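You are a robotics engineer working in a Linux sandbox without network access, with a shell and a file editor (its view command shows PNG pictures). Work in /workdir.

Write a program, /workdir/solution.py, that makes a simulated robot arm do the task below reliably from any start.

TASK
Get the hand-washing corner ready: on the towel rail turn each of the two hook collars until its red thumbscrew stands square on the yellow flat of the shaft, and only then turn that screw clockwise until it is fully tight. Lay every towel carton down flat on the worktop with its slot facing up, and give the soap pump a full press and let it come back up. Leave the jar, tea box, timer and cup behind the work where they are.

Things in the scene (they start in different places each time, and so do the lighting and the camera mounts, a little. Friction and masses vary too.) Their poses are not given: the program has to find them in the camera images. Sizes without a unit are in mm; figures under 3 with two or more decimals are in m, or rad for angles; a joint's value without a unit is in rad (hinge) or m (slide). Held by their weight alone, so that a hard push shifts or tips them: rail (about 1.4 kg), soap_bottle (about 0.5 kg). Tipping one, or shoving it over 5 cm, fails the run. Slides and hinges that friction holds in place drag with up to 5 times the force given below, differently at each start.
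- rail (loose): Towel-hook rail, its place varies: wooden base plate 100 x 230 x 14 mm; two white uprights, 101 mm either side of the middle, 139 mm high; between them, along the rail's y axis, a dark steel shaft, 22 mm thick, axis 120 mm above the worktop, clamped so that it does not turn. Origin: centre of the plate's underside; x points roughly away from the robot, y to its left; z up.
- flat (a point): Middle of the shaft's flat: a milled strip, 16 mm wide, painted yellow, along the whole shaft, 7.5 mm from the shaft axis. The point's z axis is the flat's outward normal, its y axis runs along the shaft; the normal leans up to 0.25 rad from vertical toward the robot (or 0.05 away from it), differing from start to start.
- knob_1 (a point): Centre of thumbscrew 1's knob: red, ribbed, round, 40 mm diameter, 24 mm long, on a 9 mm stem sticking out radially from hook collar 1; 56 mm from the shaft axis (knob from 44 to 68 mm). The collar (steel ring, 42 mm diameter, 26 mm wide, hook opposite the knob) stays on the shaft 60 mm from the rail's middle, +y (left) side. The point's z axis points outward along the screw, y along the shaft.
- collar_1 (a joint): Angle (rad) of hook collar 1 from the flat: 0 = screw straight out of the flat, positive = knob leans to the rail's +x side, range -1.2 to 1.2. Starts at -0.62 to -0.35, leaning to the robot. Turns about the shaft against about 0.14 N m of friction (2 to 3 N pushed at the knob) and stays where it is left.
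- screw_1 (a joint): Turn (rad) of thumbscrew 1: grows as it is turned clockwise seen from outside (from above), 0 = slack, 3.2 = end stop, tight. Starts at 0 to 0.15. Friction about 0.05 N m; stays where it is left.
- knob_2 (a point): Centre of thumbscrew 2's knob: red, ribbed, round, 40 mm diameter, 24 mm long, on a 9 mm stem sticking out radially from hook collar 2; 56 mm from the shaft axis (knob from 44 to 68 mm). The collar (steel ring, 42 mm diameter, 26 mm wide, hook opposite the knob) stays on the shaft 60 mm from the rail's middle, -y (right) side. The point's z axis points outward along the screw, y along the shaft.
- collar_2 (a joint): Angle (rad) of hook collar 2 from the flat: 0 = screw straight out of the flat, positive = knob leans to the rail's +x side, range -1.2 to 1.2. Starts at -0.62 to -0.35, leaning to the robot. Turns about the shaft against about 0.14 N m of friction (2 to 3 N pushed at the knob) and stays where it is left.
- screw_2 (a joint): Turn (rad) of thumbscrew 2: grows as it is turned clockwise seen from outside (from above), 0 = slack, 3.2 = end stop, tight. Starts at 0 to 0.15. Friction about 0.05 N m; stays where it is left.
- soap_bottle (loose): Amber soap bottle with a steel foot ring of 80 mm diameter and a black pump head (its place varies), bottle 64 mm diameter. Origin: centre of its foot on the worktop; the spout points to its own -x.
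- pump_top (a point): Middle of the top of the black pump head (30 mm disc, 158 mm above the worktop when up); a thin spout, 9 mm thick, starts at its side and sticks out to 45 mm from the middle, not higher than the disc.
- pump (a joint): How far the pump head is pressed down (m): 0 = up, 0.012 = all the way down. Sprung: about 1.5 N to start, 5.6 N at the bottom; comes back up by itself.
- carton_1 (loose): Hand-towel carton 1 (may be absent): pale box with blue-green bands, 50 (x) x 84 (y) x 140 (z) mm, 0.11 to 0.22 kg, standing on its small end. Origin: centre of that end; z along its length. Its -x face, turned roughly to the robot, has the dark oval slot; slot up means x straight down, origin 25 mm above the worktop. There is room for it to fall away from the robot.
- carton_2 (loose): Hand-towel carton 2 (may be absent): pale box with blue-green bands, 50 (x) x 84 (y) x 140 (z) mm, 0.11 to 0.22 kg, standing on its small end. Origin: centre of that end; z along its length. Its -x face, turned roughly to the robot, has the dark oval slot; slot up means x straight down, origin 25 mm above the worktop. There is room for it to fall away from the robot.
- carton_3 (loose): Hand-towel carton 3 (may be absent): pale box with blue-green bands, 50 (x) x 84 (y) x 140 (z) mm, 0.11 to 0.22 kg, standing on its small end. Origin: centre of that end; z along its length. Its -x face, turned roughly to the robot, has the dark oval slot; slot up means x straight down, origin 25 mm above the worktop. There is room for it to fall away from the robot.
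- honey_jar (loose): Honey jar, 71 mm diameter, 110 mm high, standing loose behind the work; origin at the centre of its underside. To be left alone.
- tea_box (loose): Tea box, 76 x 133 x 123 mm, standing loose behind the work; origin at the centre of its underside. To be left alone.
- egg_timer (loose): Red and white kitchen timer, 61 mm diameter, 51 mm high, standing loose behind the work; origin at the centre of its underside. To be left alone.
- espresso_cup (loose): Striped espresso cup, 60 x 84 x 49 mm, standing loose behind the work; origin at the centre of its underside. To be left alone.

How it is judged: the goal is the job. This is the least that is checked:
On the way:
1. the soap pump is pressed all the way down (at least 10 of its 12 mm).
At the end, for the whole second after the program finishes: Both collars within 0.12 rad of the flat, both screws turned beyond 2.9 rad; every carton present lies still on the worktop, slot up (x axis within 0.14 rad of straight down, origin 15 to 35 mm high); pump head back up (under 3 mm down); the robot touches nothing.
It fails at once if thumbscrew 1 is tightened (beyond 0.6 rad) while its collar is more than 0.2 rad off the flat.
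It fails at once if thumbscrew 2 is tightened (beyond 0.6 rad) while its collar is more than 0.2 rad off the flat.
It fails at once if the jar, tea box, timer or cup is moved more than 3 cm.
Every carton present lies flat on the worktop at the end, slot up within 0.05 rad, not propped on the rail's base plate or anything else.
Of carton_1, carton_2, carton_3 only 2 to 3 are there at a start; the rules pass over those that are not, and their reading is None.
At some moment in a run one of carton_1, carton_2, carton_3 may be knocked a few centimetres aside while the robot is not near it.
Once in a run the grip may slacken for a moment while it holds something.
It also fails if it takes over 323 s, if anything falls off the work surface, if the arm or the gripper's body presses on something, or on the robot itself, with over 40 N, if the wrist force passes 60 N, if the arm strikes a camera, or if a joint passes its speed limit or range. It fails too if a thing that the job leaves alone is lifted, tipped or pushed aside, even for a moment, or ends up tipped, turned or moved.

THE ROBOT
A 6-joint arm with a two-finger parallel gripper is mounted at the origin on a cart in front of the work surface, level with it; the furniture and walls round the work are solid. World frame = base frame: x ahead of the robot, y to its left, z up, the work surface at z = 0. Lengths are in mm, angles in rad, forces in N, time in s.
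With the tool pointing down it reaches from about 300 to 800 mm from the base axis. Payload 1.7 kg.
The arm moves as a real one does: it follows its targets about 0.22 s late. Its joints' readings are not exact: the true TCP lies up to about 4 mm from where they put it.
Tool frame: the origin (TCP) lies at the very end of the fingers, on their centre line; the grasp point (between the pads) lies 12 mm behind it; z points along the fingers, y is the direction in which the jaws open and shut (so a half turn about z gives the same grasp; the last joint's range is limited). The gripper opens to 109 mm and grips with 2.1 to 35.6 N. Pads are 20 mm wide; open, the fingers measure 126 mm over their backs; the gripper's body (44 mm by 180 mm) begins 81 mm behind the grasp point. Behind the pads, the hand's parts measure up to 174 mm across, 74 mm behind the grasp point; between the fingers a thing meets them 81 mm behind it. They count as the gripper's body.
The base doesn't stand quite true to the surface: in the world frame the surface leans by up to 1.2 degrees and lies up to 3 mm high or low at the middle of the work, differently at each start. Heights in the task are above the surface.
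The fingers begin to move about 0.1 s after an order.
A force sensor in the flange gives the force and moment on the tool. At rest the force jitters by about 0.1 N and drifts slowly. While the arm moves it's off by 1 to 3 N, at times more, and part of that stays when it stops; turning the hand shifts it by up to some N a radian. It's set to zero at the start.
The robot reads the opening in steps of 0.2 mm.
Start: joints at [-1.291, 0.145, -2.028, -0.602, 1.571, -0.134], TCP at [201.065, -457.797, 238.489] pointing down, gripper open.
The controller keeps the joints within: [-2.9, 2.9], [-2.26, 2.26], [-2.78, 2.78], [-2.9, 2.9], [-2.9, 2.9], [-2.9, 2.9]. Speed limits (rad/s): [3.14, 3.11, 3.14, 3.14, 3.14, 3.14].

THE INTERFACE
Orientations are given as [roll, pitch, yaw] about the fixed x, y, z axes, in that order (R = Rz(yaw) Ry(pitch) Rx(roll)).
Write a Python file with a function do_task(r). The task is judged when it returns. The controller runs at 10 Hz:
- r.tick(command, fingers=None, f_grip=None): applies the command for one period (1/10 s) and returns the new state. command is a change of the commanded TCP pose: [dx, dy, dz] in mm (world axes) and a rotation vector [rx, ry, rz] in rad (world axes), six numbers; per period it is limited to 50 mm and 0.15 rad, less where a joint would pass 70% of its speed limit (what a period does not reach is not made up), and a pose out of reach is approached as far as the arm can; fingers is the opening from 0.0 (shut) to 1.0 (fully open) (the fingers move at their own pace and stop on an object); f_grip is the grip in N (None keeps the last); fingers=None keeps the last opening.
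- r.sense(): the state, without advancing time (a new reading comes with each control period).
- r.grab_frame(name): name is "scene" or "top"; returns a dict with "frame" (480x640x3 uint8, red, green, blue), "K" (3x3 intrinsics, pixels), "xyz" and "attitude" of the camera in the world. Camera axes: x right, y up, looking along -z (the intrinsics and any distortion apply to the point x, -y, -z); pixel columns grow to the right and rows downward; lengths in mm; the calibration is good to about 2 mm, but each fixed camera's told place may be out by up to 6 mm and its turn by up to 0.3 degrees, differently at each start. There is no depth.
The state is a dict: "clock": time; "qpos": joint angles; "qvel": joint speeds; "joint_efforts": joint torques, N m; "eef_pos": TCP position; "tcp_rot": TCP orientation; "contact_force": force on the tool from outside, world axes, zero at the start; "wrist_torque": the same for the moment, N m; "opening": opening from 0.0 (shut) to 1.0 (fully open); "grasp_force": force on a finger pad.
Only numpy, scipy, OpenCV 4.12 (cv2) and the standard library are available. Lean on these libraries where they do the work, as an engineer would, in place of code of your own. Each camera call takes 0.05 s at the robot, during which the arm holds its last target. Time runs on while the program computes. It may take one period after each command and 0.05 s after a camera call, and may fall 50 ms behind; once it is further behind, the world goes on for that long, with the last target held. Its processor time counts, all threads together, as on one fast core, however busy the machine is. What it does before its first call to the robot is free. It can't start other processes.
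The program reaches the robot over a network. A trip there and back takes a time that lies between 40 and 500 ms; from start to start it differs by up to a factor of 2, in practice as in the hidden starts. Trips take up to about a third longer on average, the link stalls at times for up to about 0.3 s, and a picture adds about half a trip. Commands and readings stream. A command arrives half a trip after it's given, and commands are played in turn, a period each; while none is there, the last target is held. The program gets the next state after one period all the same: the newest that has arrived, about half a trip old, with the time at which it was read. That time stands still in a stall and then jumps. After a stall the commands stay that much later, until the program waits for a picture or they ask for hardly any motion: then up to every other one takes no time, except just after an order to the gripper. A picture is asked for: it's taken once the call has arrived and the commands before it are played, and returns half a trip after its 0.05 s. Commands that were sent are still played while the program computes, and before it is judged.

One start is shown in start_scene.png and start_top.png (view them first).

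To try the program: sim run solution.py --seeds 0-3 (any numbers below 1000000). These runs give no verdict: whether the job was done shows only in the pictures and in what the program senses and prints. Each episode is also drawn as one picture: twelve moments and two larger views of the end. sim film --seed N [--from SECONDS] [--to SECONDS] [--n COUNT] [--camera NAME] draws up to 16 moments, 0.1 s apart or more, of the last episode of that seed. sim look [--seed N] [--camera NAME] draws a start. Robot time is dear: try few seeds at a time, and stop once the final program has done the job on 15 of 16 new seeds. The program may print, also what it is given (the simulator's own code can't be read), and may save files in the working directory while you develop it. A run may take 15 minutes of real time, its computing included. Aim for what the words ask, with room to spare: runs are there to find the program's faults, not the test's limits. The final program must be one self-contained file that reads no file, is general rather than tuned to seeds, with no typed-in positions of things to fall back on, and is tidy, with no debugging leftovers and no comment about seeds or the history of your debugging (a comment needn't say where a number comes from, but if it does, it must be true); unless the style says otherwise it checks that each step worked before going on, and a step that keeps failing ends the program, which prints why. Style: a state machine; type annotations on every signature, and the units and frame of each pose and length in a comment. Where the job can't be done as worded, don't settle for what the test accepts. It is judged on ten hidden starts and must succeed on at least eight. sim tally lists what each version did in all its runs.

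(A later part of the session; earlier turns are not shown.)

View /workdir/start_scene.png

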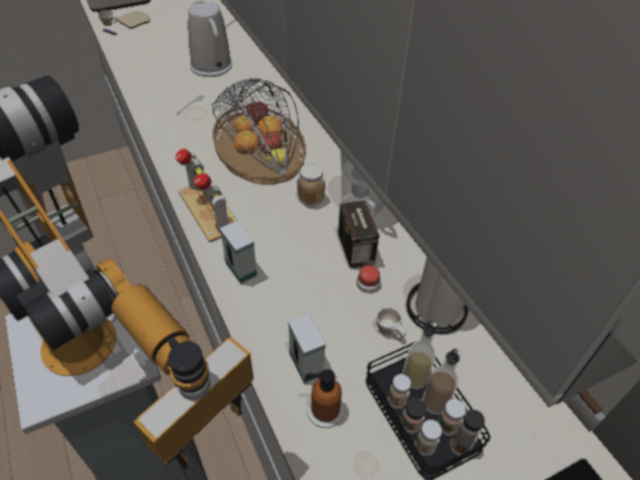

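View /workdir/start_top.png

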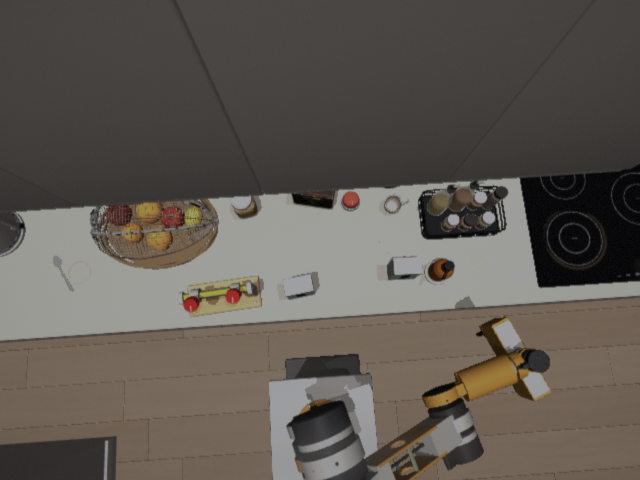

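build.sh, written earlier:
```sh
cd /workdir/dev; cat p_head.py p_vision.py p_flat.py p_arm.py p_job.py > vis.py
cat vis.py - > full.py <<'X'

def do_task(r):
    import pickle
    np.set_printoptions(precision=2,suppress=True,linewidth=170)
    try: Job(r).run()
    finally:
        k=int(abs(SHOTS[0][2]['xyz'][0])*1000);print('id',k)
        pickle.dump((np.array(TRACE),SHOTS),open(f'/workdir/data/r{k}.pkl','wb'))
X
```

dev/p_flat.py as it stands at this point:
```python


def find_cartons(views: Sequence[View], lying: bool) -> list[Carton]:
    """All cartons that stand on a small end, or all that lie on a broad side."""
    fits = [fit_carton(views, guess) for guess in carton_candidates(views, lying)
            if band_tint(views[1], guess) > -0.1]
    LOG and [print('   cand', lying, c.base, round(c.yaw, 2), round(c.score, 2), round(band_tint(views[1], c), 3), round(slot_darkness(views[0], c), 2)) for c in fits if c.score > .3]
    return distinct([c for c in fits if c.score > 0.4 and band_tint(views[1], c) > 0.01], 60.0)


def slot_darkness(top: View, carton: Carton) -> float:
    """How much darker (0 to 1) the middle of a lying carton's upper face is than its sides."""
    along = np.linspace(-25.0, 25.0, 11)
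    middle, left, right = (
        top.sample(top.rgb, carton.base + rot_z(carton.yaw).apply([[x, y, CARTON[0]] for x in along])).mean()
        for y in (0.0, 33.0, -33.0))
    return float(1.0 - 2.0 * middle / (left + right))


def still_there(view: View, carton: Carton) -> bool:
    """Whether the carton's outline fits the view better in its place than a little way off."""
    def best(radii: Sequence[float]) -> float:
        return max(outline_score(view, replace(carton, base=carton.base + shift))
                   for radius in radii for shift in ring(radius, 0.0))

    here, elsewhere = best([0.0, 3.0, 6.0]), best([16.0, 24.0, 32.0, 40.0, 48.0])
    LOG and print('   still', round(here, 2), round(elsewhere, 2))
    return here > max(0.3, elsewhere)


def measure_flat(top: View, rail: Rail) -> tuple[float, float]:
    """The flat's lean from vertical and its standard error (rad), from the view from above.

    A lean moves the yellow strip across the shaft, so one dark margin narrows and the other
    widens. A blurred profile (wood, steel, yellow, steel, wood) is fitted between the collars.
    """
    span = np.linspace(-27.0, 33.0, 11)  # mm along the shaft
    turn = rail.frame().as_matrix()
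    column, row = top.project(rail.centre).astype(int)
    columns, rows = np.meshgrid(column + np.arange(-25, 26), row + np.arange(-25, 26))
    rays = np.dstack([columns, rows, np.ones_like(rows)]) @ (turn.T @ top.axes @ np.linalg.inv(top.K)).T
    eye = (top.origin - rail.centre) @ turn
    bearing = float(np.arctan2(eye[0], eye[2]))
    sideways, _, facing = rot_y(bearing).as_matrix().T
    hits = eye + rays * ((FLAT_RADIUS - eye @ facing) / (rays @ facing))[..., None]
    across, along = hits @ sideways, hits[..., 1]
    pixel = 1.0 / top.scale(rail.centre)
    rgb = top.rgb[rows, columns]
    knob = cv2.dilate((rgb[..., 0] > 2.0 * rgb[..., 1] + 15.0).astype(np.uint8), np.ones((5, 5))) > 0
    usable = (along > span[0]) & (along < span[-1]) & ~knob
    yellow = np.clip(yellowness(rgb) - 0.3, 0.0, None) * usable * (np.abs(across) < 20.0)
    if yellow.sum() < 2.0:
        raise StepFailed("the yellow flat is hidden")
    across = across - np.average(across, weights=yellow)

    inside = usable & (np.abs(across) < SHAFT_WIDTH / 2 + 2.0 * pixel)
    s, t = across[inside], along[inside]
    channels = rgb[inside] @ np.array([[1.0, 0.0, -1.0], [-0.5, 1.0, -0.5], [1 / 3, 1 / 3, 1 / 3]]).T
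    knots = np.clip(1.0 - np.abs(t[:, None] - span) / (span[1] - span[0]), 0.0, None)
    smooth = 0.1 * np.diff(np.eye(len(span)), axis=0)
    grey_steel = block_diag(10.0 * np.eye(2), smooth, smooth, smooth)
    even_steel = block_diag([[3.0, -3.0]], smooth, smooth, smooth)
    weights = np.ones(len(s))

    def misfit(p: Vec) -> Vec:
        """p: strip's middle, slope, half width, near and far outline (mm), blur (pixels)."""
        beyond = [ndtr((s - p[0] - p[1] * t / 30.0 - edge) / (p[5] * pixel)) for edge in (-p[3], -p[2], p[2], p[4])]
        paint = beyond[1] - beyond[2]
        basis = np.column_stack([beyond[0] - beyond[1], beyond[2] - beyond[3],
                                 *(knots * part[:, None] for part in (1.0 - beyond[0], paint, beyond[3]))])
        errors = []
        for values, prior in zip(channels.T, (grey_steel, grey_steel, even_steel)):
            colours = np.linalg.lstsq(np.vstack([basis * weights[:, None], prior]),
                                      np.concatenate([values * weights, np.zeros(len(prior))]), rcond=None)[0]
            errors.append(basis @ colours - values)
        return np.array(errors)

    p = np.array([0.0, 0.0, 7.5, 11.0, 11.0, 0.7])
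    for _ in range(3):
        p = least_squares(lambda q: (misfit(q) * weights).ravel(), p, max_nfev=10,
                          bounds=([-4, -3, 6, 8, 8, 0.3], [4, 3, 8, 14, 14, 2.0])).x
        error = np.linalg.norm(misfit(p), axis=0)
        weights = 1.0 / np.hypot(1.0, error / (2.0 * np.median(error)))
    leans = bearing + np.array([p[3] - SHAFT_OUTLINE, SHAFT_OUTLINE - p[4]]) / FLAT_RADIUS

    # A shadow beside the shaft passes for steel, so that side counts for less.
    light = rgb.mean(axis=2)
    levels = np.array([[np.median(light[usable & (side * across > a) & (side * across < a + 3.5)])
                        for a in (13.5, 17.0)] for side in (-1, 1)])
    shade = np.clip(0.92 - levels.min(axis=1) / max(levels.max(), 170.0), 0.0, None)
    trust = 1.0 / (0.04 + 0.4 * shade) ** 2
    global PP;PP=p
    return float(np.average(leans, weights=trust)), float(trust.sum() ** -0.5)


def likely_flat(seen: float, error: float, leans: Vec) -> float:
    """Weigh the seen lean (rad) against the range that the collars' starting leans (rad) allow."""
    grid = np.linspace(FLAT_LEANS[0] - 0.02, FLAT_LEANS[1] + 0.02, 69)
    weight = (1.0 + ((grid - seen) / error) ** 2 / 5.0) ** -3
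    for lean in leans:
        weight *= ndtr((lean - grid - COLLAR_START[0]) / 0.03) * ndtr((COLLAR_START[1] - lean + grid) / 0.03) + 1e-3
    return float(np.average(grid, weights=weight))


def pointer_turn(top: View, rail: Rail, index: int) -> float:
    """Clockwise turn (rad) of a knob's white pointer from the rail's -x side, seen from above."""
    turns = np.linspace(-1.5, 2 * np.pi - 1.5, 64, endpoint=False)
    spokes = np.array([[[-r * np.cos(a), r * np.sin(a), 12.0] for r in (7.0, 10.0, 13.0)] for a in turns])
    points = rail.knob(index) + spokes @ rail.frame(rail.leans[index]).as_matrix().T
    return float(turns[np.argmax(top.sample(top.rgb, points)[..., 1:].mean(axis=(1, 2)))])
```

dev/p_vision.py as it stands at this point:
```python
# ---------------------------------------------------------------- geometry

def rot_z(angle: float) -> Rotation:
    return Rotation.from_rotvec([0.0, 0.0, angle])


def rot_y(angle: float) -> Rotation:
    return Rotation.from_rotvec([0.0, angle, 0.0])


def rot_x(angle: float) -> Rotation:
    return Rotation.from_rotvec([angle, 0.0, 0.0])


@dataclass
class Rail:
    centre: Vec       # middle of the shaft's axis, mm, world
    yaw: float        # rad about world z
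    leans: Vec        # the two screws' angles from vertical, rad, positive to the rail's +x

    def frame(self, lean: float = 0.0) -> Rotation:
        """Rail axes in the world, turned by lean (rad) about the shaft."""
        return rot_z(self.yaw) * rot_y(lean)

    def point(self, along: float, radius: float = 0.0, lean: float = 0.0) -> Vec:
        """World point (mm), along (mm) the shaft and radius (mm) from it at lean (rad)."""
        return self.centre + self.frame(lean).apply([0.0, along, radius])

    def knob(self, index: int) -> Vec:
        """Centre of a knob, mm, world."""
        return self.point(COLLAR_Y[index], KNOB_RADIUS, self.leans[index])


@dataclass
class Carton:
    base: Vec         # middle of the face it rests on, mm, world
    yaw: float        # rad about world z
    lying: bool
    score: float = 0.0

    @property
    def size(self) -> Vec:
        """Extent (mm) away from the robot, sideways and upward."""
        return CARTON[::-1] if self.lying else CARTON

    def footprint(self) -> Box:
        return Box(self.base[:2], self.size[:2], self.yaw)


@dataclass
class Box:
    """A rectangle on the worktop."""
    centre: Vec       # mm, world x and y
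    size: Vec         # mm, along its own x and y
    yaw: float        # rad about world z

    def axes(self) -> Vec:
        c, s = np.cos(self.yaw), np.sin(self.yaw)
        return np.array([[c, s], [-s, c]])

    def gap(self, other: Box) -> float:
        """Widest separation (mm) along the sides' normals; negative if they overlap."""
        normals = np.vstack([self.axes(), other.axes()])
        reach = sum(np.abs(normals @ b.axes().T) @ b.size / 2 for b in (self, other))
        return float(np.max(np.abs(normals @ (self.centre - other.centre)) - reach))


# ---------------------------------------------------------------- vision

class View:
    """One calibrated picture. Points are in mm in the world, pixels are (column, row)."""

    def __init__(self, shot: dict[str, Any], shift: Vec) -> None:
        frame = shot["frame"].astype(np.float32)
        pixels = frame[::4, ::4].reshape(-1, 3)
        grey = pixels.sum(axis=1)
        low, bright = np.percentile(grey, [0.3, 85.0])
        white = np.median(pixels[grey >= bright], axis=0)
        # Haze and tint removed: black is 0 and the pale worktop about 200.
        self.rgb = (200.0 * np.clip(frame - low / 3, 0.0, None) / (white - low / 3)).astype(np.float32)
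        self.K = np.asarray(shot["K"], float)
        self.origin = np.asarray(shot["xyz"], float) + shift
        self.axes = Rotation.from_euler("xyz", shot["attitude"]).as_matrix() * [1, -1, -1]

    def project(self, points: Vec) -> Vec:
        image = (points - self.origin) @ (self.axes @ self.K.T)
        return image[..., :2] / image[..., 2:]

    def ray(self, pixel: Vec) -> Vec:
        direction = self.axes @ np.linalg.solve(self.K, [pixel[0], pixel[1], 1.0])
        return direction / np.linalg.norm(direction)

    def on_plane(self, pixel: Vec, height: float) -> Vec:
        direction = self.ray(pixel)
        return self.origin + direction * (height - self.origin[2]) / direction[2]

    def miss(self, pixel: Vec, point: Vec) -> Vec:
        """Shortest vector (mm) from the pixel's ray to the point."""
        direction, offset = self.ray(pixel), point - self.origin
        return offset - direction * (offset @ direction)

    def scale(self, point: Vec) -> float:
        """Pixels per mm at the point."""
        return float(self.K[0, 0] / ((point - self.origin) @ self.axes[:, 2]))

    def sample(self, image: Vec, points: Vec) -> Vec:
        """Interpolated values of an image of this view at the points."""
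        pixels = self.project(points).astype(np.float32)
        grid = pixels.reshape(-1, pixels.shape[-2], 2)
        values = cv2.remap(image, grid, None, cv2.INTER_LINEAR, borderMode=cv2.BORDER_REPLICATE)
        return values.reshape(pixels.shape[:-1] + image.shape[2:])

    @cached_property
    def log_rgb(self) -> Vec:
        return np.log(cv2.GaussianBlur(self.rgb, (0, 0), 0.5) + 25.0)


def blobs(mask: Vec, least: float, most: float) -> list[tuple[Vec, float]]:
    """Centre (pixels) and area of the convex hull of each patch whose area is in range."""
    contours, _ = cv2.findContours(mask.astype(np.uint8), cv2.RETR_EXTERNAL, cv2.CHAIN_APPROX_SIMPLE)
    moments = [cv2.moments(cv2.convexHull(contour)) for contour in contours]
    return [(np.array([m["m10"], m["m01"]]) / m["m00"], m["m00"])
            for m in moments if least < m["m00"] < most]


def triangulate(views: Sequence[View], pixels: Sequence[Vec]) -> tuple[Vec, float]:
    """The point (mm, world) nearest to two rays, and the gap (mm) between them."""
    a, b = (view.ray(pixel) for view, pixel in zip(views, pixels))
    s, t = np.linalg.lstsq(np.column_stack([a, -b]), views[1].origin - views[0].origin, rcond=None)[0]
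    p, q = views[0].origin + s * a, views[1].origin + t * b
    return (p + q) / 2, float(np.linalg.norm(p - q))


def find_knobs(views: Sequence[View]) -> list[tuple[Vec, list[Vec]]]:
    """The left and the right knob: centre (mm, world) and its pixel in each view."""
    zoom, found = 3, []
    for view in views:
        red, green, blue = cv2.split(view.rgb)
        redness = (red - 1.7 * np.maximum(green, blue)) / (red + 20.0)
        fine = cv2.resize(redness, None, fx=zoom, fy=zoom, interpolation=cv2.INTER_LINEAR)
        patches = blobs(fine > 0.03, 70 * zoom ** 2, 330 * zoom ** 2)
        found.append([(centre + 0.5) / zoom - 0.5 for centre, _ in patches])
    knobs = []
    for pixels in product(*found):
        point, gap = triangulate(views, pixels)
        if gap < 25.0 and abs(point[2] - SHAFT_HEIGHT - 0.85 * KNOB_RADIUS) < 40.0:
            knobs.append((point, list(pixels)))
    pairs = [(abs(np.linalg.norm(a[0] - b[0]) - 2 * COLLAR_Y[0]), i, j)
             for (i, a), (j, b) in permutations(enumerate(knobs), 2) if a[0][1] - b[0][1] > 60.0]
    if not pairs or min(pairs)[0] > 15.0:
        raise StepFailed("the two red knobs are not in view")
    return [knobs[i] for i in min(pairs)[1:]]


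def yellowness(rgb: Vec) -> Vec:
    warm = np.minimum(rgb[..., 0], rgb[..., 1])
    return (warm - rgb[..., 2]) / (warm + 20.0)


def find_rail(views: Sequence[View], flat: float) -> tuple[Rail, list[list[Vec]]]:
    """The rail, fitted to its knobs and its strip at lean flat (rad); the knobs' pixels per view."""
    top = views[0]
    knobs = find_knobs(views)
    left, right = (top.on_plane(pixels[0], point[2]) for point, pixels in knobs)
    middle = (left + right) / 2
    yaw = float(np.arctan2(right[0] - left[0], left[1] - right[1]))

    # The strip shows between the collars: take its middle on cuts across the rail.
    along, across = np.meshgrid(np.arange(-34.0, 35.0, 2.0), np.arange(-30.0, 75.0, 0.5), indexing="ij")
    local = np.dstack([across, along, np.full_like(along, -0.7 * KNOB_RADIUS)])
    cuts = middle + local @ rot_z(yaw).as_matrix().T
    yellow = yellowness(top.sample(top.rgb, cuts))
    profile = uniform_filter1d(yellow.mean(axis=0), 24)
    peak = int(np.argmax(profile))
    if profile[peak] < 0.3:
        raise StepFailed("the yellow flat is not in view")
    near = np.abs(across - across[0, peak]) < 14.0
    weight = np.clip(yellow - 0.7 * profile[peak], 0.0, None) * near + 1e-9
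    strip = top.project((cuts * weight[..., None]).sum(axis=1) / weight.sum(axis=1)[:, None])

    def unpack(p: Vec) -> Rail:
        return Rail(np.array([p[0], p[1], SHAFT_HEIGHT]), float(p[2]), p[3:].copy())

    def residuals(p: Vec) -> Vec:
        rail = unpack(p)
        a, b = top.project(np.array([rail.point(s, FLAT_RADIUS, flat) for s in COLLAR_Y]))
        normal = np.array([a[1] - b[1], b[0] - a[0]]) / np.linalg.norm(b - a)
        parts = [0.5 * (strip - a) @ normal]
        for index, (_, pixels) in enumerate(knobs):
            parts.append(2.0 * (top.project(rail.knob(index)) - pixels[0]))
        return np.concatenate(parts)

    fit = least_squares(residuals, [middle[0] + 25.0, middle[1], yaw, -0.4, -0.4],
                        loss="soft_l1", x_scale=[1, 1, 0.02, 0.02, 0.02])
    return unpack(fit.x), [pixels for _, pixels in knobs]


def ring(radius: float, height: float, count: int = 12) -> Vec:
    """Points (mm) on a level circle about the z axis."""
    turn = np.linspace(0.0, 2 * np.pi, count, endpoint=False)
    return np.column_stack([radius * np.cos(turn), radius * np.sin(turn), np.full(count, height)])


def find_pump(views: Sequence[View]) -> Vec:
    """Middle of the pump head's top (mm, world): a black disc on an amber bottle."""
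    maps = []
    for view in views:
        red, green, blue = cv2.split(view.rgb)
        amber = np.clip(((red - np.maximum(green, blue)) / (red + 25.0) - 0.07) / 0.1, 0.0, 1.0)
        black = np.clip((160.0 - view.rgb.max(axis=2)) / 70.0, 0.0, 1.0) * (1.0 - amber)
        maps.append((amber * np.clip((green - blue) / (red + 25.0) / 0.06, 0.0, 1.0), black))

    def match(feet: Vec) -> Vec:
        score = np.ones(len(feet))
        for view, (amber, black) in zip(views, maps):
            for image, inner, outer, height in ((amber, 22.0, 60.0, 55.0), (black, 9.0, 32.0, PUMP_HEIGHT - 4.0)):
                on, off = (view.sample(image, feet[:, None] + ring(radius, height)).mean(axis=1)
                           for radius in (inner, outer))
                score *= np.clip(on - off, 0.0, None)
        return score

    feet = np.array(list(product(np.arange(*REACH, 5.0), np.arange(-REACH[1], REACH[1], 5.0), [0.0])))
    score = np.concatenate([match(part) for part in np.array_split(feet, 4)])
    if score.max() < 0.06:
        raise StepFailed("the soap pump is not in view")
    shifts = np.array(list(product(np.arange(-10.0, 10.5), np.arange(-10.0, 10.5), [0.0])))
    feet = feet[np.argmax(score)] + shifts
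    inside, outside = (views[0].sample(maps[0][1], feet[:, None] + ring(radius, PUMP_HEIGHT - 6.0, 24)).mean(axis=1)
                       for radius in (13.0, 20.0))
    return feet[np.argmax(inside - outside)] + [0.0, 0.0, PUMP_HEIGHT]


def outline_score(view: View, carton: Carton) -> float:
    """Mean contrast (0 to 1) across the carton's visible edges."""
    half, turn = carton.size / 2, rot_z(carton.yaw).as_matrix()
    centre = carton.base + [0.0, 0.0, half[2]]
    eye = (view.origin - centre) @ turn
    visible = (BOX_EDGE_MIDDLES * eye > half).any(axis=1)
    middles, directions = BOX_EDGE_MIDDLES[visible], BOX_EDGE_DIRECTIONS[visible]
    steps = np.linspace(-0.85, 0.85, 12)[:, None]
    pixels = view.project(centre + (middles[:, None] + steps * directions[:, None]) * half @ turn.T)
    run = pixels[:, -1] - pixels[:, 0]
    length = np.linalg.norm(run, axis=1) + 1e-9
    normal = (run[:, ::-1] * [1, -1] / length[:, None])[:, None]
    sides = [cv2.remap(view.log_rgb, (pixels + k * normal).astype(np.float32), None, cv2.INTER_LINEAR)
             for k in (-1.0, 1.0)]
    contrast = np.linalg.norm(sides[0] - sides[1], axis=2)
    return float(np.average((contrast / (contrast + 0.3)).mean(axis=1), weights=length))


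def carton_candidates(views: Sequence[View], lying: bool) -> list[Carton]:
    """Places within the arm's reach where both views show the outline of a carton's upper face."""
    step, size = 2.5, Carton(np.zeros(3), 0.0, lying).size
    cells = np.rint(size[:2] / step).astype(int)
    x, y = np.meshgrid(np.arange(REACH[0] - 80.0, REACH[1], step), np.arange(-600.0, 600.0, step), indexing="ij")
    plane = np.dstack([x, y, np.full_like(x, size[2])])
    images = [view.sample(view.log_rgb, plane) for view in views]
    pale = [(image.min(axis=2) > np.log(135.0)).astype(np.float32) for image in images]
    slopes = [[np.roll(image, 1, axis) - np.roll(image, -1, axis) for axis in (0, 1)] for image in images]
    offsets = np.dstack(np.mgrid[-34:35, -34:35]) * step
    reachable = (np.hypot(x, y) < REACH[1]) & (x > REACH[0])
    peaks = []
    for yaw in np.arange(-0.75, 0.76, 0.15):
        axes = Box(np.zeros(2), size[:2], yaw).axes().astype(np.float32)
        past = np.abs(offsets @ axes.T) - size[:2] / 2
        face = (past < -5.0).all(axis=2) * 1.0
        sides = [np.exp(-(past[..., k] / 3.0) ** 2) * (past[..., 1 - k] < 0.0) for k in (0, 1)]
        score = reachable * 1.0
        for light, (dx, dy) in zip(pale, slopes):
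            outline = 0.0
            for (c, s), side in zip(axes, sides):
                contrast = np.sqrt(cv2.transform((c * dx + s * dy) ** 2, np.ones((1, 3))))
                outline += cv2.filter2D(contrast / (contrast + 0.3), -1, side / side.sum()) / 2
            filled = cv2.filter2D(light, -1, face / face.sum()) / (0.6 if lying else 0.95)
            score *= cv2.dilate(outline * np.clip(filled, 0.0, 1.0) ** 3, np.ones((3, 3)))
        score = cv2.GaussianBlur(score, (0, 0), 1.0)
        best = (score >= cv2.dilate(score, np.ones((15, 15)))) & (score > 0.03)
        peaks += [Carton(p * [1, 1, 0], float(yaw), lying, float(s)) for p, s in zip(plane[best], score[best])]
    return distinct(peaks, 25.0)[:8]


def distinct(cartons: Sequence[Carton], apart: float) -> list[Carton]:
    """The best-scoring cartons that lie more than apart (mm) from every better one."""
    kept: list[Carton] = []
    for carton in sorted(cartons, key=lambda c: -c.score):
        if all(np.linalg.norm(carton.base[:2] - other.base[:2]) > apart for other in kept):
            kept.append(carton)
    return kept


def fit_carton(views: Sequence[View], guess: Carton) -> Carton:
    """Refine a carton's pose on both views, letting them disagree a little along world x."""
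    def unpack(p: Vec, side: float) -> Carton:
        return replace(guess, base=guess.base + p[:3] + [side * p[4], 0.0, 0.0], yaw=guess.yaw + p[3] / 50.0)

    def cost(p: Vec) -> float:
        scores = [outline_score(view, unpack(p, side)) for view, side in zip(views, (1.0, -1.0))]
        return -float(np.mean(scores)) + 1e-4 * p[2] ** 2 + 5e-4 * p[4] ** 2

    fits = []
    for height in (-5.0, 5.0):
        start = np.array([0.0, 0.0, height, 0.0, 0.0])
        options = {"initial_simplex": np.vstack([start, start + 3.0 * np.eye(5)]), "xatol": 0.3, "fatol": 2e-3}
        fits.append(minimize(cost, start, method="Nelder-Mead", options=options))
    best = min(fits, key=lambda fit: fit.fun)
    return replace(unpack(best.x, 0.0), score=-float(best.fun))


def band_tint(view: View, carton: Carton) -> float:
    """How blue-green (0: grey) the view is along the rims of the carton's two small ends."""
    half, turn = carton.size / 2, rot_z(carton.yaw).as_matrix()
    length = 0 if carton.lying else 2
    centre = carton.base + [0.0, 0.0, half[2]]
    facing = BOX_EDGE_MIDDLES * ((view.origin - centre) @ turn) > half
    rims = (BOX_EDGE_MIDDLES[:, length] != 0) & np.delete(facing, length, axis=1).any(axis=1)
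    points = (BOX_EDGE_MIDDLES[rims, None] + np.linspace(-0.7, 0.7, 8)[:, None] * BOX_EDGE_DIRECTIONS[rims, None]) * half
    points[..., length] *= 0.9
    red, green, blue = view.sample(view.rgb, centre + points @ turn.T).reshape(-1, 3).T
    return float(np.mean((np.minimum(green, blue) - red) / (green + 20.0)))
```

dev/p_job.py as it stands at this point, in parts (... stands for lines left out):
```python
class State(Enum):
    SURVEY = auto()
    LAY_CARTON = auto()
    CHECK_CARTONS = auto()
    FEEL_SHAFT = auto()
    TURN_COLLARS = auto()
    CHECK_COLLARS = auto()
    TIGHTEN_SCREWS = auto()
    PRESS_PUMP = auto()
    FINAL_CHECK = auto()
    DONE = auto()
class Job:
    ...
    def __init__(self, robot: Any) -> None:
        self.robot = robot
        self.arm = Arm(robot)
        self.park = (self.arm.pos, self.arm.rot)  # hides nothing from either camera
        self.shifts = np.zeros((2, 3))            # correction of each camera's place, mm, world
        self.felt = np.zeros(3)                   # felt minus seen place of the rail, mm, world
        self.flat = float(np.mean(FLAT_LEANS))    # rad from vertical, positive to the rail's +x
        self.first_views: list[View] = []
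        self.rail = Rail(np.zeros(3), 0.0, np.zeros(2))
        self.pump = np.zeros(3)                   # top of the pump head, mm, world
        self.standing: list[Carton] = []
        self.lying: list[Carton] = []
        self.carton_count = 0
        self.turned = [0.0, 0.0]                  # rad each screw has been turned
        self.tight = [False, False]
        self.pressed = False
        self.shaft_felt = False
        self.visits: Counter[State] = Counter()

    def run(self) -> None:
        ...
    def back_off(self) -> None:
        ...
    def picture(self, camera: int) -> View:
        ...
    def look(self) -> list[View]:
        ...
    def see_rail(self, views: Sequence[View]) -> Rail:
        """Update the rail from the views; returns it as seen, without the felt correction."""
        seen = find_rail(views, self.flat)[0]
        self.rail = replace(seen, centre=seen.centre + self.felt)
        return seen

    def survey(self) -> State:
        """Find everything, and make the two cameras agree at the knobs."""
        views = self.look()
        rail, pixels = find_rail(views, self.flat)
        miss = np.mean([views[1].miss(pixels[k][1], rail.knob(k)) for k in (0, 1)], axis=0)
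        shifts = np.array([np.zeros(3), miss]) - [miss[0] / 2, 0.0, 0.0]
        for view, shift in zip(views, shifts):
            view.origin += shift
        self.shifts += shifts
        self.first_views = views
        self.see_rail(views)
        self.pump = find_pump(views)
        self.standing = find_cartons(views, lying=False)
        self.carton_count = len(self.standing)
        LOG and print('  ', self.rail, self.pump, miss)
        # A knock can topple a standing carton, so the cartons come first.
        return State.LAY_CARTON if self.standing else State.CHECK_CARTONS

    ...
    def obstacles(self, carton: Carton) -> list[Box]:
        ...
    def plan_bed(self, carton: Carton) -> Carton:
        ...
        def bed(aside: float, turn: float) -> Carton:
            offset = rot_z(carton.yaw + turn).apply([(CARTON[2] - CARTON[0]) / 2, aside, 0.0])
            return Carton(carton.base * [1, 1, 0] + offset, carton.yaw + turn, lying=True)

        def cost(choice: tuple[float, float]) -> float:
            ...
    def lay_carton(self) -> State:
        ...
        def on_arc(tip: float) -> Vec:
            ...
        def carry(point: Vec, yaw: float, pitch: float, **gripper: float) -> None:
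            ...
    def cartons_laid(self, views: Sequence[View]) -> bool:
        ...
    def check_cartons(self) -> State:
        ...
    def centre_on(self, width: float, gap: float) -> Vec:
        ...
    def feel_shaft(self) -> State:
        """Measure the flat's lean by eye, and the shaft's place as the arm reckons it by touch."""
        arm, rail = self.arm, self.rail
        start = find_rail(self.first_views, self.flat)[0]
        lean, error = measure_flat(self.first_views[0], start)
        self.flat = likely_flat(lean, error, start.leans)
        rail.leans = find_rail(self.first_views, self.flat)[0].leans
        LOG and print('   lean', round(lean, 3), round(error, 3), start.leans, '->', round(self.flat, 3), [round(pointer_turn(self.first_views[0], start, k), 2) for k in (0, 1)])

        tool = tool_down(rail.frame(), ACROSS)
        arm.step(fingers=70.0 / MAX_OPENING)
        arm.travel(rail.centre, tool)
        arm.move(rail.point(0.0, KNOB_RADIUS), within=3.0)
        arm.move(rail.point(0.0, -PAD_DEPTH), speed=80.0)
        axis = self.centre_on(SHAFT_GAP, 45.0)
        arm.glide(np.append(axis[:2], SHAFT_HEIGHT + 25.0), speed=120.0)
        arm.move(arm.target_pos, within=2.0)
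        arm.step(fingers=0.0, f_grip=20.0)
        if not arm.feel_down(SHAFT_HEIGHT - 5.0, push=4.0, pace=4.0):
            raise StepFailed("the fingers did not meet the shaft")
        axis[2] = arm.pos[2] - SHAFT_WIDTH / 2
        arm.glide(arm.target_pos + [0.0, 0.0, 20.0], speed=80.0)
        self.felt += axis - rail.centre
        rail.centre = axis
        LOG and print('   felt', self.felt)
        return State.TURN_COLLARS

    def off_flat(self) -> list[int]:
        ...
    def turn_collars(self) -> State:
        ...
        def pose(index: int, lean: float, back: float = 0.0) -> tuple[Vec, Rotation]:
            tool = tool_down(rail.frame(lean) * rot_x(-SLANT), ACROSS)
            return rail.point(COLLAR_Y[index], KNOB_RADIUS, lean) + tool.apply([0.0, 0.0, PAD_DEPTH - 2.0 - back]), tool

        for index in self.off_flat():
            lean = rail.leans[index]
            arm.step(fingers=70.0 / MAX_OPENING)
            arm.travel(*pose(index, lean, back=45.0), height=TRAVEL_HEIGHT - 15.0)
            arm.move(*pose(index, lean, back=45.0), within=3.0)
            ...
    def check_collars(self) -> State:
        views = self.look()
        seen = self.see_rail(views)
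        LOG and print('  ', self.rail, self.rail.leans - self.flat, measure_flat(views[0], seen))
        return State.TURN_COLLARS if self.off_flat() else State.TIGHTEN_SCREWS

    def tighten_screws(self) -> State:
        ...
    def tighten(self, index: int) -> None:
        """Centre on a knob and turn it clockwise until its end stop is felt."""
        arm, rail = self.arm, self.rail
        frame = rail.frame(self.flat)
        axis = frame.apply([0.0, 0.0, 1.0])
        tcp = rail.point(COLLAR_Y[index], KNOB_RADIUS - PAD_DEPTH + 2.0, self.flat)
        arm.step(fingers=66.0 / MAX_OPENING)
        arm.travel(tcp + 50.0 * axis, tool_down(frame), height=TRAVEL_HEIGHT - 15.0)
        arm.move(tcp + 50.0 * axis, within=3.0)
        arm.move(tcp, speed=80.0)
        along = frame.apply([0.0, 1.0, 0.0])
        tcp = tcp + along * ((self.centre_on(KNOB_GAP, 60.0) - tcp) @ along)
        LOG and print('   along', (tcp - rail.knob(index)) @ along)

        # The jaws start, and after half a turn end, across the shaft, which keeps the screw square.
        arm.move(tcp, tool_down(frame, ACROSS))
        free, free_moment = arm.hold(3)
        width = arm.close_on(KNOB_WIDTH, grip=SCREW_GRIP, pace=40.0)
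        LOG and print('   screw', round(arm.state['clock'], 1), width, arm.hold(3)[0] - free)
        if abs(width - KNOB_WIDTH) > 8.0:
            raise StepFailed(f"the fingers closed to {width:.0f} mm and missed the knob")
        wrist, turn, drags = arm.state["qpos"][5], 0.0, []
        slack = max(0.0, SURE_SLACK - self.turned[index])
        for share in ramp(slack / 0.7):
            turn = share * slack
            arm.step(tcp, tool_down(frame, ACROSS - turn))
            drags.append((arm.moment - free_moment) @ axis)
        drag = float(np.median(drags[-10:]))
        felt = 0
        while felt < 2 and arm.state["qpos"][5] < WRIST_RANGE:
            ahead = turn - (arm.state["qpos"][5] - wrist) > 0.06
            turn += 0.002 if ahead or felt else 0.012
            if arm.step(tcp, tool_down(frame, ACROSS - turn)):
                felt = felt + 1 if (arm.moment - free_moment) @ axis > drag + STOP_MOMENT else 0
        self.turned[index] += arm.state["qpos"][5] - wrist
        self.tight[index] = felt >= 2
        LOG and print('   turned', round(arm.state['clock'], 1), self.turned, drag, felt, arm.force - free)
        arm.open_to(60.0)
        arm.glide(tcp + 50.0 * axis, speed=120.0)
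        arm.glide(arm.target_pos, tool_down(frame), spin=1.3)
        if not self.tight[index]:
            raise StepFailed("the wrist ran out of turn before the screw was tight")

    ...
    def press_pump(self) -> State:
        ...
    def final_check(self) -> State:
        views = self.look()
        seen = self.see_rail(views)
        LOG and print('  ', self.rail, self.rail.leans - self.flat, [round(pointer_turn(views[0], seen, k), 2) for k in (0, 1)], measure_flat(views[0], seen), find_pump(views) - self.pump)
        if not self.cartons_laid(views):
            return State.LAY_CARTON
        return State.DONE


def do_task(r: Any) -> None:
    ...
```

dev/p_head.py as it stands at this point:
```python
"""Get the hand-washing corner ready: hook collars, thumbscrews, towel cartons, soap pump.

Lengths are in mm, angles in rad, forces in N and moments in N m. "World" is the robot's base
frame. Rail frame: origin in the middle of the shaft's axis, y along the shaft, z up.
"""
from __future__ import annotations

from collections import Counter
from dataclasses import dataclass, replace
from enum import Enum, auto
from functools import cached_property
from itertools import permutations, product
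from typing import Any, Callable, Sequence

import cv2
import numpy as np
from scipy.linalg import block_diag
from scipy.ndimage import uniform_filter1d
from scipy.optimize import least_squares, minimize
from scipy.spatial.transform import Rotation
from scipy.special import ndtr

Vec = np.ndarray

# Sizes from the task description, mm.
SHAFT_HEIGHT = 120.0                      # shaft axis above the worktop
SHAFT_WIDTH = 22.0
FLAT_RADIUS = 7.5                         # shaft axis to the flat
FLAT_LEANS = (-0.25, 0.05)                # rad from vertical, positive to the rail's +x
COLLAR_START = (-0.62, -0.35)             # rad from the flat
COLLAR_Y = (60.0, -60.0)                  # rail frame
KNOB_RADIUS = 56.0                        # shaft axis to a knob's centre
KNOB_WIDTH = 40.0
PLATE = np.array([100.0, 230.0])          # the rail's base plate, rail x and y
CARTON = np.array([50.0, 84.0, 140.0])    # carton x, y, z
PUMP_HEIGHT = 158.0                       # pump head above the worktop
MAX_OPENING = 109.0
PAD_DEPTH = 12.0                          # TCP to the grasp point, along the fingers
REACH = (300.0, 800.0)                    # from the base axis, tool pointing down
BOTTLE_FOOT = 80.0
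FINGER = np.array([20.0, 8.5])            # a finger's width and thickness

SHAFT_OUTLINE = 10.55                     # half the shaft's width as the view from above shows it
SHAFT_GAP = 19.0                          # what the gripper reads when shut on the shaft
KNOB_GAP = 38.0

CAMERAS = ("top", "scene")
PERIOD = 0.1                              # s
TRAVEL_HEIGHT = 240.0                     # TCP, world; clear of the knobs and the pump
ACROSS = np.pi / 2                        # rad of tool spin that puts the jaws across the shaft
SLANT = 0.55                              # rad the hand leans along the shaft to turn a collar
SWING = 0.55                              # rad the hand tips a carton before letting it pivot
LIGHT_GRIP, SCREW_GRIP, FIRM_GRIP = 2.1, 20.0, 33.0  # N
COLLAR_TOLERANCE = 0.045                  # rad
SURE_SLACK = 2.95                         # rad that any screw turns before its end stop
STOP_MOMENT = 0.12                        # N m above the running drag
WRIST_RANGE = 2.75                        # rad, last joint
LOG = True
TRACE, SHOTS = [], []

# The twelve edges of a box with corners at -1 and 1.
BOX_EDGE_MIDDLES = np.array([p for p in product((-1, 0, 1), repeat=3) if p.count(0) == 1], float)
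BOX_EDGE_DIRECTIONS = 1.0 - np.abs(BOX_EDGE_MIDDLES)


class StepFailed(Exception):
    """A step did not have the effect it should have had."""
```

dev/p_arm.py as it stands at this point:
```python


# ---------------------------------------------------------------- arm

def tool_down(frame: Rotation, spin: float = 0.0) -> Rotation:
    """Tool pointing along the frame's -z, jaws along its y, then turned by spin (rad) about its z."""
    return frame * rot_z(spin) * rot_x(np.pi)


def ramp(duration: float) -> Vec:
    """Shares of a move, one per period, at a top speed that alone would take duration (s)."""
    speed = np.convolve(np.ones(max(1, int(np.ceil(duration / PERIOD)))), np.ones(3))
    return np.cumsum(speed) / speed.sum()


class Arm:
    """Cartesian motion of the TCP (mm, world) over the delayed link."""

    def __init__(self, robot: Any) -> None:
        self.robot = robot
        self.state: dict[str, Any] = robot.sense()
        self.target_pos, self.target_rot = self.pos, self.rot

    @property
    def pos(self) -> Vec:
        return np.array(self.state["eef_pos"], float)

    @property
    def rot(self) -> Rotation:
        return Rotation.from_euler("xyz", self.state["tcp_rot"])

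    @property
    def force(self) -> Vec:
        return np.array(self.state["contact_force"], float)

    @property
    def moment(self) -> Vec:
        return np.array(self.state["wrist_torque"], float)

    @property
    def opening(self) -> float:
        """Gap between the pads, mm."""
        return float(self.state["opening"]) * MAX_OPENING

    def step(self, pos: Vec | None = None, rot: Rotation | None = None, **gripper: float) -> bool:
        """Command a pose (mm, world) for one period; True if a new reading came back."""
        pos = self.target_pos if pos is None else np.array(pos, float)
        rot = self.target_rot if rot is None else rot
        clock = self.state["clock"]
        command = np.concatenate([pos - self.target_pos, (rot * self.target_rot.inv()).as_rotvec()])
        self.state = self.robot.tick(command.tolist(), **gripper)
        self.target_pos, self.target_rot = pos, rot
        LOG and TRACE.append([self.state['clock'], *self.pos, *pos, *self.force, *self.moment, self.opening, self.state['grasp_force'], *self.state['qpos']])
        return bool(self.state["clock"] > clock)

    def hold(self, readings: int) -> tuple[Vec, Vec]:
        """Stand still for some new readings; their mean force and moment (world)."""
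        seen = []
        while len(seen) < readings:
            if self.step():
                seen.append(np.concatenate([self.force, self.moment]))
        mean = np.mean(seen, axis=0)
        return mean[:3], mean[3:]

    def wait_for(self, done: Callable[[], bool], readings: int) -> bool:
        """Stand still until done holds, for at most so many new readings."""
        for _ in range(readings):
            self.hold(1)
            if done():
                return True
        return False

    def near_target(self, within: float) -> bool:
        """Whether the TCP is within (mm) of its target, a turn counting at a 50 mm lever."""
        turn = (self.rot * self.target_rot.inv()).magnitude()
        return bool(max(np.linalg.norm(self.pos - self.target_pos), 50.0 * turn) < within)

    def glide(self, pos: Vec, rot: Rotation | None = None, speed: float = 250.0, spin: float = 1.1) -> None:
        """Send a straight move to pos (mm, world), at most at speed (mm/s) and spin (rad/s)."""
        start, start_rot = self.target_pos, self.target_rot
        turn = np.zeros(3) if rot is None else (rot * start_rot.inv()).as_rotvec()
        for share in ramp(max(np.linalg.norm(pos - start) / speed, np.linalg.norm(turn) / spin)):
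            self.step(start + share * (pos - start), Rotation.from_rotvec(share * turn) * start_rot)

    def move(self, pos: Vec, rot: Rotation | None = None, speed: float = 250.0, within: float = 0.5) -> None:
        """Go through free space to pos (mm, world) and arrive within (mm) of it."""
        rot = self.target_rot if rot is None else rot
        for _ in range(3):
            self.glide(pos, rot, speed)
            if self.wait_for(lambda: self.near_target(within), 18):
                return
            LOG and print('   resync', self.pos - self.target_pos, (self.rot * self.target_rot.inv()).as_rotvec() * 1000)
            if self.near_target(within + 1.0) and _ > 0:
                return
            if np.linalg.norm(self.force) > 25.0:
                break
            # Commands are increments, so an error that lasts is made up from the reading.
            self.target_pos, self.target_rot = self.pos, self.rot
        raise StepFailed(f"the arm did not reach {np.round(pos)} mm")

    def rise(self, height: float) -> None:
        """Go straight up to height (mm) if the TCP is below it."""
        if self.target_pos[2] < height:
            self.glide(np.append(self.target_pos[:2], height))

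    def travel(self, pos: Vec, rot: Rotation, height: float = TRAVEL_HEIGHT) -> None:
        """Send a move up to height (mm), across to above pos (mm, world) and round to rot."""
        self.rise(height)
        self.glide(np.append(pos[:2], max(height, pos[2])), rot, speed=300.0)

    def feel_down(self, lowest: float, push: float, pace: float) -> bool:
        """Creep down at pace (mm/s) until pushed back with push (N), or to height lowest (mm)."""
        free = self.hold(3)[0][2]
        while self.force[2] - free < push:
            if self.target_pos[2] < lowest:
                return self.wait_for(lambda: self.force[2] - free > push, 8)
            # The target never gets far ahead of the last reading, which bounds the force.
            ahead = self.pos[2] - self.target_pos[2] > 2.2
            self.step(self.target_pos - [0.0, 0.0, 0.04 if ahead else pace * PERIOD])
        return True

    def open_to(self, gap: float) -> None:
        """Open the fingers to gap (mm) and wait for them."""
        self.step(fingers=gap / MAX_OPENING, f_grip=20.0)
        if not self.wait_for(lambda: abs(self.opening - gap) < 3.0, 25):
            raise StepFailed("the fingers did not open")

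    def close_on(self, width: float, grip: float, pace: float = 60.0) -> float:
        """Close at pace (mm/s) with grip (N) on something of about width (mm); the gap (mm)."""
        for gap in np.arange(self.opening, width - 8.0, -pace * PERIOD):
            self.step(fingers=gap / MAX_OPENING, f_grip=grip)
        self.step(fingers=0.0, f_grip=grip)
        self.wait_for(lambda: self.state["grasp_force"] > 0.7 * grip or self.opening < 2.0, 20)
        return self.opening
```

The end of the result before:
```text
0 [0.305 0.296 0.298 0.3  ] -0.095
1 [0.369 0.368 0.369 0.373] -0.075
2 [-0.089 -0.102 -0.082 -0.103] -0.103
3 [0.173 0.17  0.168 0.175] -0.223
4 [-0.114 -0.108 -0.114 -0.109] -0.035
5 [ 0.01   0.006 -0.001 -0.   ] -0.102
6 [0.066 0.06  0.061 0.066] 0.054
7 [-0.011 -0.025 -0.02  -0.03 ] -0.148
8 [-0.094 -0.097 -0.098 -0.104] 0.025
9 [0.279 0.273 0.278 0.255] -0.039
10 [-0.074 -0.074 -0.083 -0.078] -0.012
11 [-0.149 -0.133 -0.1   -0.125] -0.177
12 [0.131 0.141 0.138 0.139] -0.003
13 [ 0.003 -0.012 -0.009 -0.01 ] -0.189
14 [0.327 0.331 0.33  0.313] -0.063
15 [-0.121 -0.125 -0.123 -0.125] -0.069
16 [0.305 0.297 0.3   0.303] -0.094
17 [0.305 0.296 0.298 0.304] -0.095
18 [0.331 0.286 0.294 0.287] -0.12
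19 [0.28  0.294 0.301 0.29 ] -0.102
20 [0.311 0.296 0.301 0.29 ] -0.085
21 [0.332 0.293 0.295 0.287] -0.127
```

```bash
cd /workdir/dev; python3 - <<'E'
v=open('p_vision.py').read();f=open('p_flat.py').read();j=open('p_job.py').read();h=open('p_head.py').read();a=open('p_arm.py').read()
i0=f.index("def measure_flat");i1=f.index("def likely_flat");mf=f[i0:i1];f=f[:i0]+f[i1:]
mf=mf.replace('''def measure_flat(top: View, rail: Rail) -> tuple[float, float]:
    """The flat's lean from vertical and its standard error (rad), from the view from above.
''','''def fit_strip(top: View, rail: Rail) -> Strip:
    """The yellow strip in the view from above, given the rail's rough pose.
''').replace("    across = across - np.average(across, weights=yellow)\n","    middle = np.average(across, weights=yellow)\n    across = across - middle\n")
mf=mf.replace('''    global PP;PP=p
    return float(np.average(leans, weights=trust)), float(trust.sum() ** -0.5)''','''    line = np.array([FLAT_RADIUS * facing + (middle + p[0] + k * p[1]) * sideways + [0.0, 30.0 * k, 0.0]
                     for k in (-1, 1)])
    return Strip(top.project(rail.centre + line @ turn.T), float(np.average(leans, weights=trust)),
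                 float(trust.sum() ** -0.5))''')
i0=v.index("def find_rail");i1=v.index("def ring")
v=v[:i0]+mf+'''def find_rail(views: Sequence[View], flat: float) -> tuple[Rail, Strip]:
    """The rail, fitted in the view from above to its knobs and to its strip at lean flat (rad)."""
    top = views[0]
    knobs = [pixels[0] for pixels in find_knobs(views)]
    left, right = (top.on_plane(pixel, SHAFT_HEIGHT + 0.9 * KNOB_RADIUS) for pixel in knobs)
    middle = np.append((left + right)[:2] / 2, SHAFT_HEIGHT + FLAT_RADIUS)
    yaw = float(np.arctan2(right[0] - left[0], left[1] - right[1]))

    # A first line for the strip: the middle of the yellow on cuts across the rail.
    along, across = np.meshgrid(np.arange(-26.0, 29.0, 2.0), np.arange(-35.0, 75.0, 0.5), indexing="ij")
    cuts = middle + np.dstack([across, along, np.zeros_like(along)]) @ rot_z(yaw).as_matrix().T
    yellow = yellowness(top.sample(top.rgb, cuts))
    profile = uniform_filter1d(yellow.mean(axis=0), 24)
    peak = int(np.argmax(profile))
    if profile[peak] < 0.3:
        raise StepFailed("the yellow flat is not in view")
    weight = np.clip(yellow - 0.7 * profile[peak], 0.0, None) * (np.abs(across - across[0, peak]) < 14.0) + 1e-9
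    rough = top.project((cuts * weight[..., None]).sum(axis=1) / weight.sum(axis=1)[:, None])

    def unpack(p: Vec) -> Rail:
        return Rail(np.array([p[0], p[1], SHAFT_HEIGHT]), float(p[2]), p[3:].copy())

    def residuals(p: Vec, line: Vec, trust: float) -> Vec:
        rail = unpack(p)
        a, b = top.project(np.array([rail.point(y, FLAT_RADIUS, flat) for y in COLLAR_Y]))
        normal = np.array([a[1] - b[1], b[0] - a[0]]) / np.linalg.norm(b - a)
        return np.concatenate([trust * (line - a) @ normal] + [top.project(rail.knob(k)) - knobs[k] for k in (0, 1)])

    scale = [1.0, 1.0, 0.02, 0.02, 0.02]
    p = least_squares(residuals, [middle[0] + 15.0, middle[1], yaw, -0.3, -0.3], args=(rough, 0.5),
                      loss="soft_l1", x_scale=scale).x
    strip = fit_strip(top, unpack(p))
    return unpack(least_squares(residuals, p, args=(strip.ends, 8.0), x_scale=scale).x), strip


'''+v[i1:]
v=v.replace('''-> list[tuple[Vec, list[Vec]]]:
    """The left and the right knob: centre (mm, world) and its pixel in each view."""''','''-> list[list[Vec]]:
    """The pixels of the left and of the right knob's centre in each view."""''').replace("return [knobs[i] for i in min(pairs)[1:]]","return [knobs[i][1] for i in min(pairs)[1:]]")
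v=v.replace('''@dataclass
class Carton''','''@dataclass
class Strip:
    ends: Vec         # two pixels on the middle line of the yellow strip, view from above
    lean: float       # the flat's angle from vertical, rad, positive to the rail's +x
    error: float      # standard error of the lean, rad


@dataclass
class Carton''')
j=j.replace('''        seen = find_rail(views, self.flat)[0]
''','''        seen, strip = find_rail(views, self.flat)
        LOG and print('   strip', round(strip.lean, 3), round(strip.error, 3))
''').replace('''        rail, pixels = find_rail(views, self.flat)
''','''        rail, strip = find_rail(views, self.flat)
        self.flat = likely_flat(strip.lean, strip.error, rail.leans)
        LOG and print('   lean', round(strip.lean, 3), round(strip.error, 3), rail.leans, '->', round(self.flat, 3), [round(pointer_turn(views[0], rail, k), 2) for k in (0, 1)])
        pixels = find_knobs(views)
''').replace("        self.first_views = views\n","").replace("        self.first_views: list[View] = []\n","")
i0=j.index("        start = find_rail(self.first");i1=j.index("        tool = tool_down(rail.frame(), ACROSS)")
j=j[:i0]+j[i1:]
j=j.replace("Measure the flat's lean by eye, and the shaft's place as the arm reckons it by touch.","Find by touch where the shaft is as the arm reckons it.")
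j=j.replace(", measure_flat(views[0], seen)","").replace("KNOB_GAP","KNOB_WIDTH").replace("(CARTON[2] - CARTON[0]) / 2, aside","CARTON[2] / 2 - 45.0, aside")
j=j.replace("height=TRAVEL_HEIGHT - 15.0)\n            arm.move(*pose(index, lean, back=45.0), within=3.0)","height=TRAVEL_HEIGHT - 15.0, speed=120.0)\n            arm.move(*pose(index, lean, back=45.0), speed=100.0, within=3.0)")
a=a.replace("height: float = TRAVEL_HEIGHT) -> None","height: float = TRAVEL_HEIGHT, speed: float = 300.0) -> None").replace("rot, speed=300.0)","rot, speed)").replace("within: float = 0.5","within: float = 0.6")
h=h.replace("KNOB_GAP = 38.0\n","")
for n,s in (('vision',v),('flat',f),('job',j),('head',h),('arm',a)):open(f'p_{n}.py','w').write(s)
E
sh build.sh; cat full.py - > e3.py <<'E'
old=Job.feel_shaft
def fs(self):
    st=old(self);arm,rail=self.arm,self.rail
    for y in (-101,101,0):
        arm.glide(np.append(arm.target_pos[:2],215.));arm.glide(rail.point(y,95,0)+rail.frame().apply([0,np.sign(y)*3,0]))
        arm.move(np.append(arm.target_pos[:2],rail.centre[2]+(30 if y else 16)),speed=80)
        arm.feel_down(110,4.,4.);print('touch',y,arm.pos[2]-rail.centre[2],arm.force)
    arm.glide(arm.target_pos+[0,0,20])
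    return st
Job.feel_shaft=fs
E
cd ..; sim run dev/e3.py --seeds 3
```

```text
seed 3: ran (165.66 s, 7.23 s of it while the program computed)
  peaks (forces smoothed over 0.04 s; joint_speed as a share of its limit): {'wrist_N': 25.92, 'joint_speed': 0.47}
  printed:
    0.0 SURVEY
       lean -0.224 0.039 [-0.71 -0.7 ] -> -0.214 [0.07, 0.07]
       strip -0.23 0.039
       cand False [ 449.45 -120.48   -0.98] 0.11 0.61 0.071 0.05
       cand False [ 465.61 -287.28    0.19] -0.18 0.61 0.057 -0.3
       cand False [445.45  38.82   1.08] -0.12 0.61 0.069 0.03
       Rail(centre=array([414.79, 277.65, 120.  ]), yaw=0.17020050083963653, leans=array([-0.72, -0.72])) [ 403. -435.  158.] [1.73 1.77 2.5 ]
    0.0 LAY_CARTON
       still 0.48 0.37
       width 84.42139179996323 Carton(base=array([ 490.61, -286.76,    0.  ]), yaw=np.float64(0.020530997994188893), lying=True, score=0.0) [ 0.44 -0.6   1.69]
       down 84.07469203897776 [-1.97 -0.01 -0.91] [0.02 1.93 0.65]
    9.8 LAY_CARTON
       still 0.51 0.38
       width 84.07469203897776 Carton(base=array([ 474.44, -120.32,    0.  ]), yaw=np.float64(0.00636086287436155), lying=True, score=0.0) [ 0.45 -0.44  1.62]
       down 84.07469203897776 [-1.49  0.54 -2.05] [-0.74  1.96  0.57]
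    17.9 LAY_CARTON
       still 0.55 0.45
       width 84.7680915609487 Carton(base=array([470.44,  38.27,   0.  ]), yaw=np.float64(-0.022076101871569706), lying=True, score=0.0) [ 0.48 -0.56  1.65]
       down 84.07469203897776 [-1.2  -0.41 -0.54] [-1.38  0.32  0.52]
    25.8 CHECK_CARTONS
       strip -0.229 0.039
       cand True [ 490.89 -287.75    3.49] 0.0 0.6 0.097 0.66
       cand True [472.36  37.57   3.63] -0.02 0.5 0.19 0.59
       cand True [ 624.64 -316.97   -4.47] 0.01 0.39 -0.001 -0.0
       cand True [398.03 234.33  -2.21] -0.02 0.4 -0.139 0.17
       cand True [ 505.75 -341.71    0.83] -0.72 0.32 0.101 0.04
       cand True [ 660.29 -319.86   -4.43] 0.06 0.36 -0.001 -0.01
       cand True [466.13   9.96  -3.8 ] -0.08 0.34 0.182 -0.67
       cand False [ 447.93 -285.5     1.39] 0.09 0.34 0.092 0.19
    CHECK_CARTONS: a carton neither stands nor lies slot up
    33.2 CHECK_CARTONS
       strip -0.23 0.039
       cand True [ 491.05 -287.55    2.79] 0.0 0.61 0.096 0.66
       cand True [454.99 -46.33  -2.82] -0.0 0.56 0.112 0.61
       cand True [465.07   5.87  -0.07] -0.04 0.46 0.19 -0.38
       cand True [472.05  34.02   7.01] 0.01 0.48 0.188 0.59
       cand True [463.44 -18.58   6.3 ] -0.03 0.51 0.213 -0.43
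       cand True [ 624.76 -317.03   -4.4 ] 0.01 0.39 -0.003 0.0
       cand True [398.32 235.13  -3.48] -0.02 0.4 -0.144 0.15
       cand True [ 509.   -342.25    2.42] -0.73 0.32 0.125 0.04
       cand False [434.08   3.87  -3.76] 0.11 0.39 0.192 -0.02
       cand False [483.87  -2.24  -5.27] -0.57 0.33 0.06 -0.34
    33.2 FEEL_SHAFT
       centre 19.0 21.15 16.99 -1.39 -0.0
       felt [-0.07  0.01 -8.95]
    touch -101 23.15153492129575 [-4.21 -2.17  3.8 ]
    touch 101 23.542533263059923 [-4.38 -4.7   5.47]
    touch 0 11.125057441713835 [-4.26 -3.53  4.62]
    70.8 TURN_COLLARS
       knob 77.2 39.87047251332965 [4.45 0.8  8.29]
       rolled 81.3 39.52377275234418 [-8.58 -3.6  23.54] [-2.54 -0.54 -0.94] [2.24 1.13 1.6 ]
       knob 88.9 39.87047251332965 [ 1.48 -1.3   5.25]
       rolled 93.1 39.52377275234418 [-7.13 -3.88 15.37] [-1.78 -0.32 -0.63] [2.77 0.69 1.79]
    94.3 CHECK_COLLARS
       strip -0.216 0.039
       Rail(centre=array([413.93, 280.16, 111.05]), yaw=0.16217552150588052, leans=array([-0.23, -0.24])) [-0.02 -0.02]
    98.1 TIGHTEN_SCREWS
       centre 40.0 40.04 40.04 0.51 0.0
       along 0.4222331845314028
       screw 110.3 39.87047251332965 [ 2.15 -0.31  4.75]
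       turned 118.4 [np.float64(3.2225174783623074), 0.0] 0.06367194827754089 2 [3.77 2.   7.42]
       centre 40.0 40.04 40.04 -0.23 0.0
       along 0.11524830556485452
       screw 131.0 39.697122632836916 [-0.05 -0.67 -1.38]
       turned 138.6 [np.float64(3.2225174783623074), np.float64(3.1569717412172142)] 0.11974881188111652 2 [-0.37  2.25 -1.62]
    141.3 PRESS_PUMP
       pump [ 403.72 -436.48  137.33] 12.545839814994425 9.426075081001244 1.8576165730259249
    159.8 FINAL_CHECK
       strip -0.188 0.051
       Rail(centre=array([414.98, 275.06, 111.05]), yaw=0.05613729293635681, leans=array([-0.24, -0.21])) [-0.02  0.  ] [3.11, 3.21] [ 0. -2.  0.]
       cand True [ 491.21 -287.57    2.6 ] 0.01 0.6 0.101 0.66
       cand True [452.87 -46.62   2.48] 0.0 0.55 0.108 0.61
       cand True [465.04   6.27  -1.1 ] -0.06 0.45 0.186 -0.38
       cand True [472.22  34.12   6.92] 0.01 0.48 0.191 0.59
       cand True [463.29 -18.79   6.33] -0.03 0.51 0.216 -0.43
       cand True [ 624.8  -317.05   -4.45] 0.01 0.38 0.001 -0.0
       cand True [ 659.19 -319.68   -5.18] 0.04 0.37 -0.001 -0.01
       cand True [ 510.28 -341.92    3.72] -0.73 0.32 0.13 0.04
       cand False [438.41   2.76  -6.54] 0.07 0.4 0.174 -0.06
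       cand False [437.36 -62.66  -4.45] 1.55 0.47 0.121 -0.06
       cand False [483.89  -2.35  -4.28] -0.57 0.33 0.063 -0.35
       cand False [ 449.94 -278.64   -8.62] 0.06 0.34 0.123 -0.28
    Done: cartons laid, collars square, screws tight, pump pressed.
    id 268852
seed 3 drawn, picture: /workdir/pics/film_22_3.png
1 run
```

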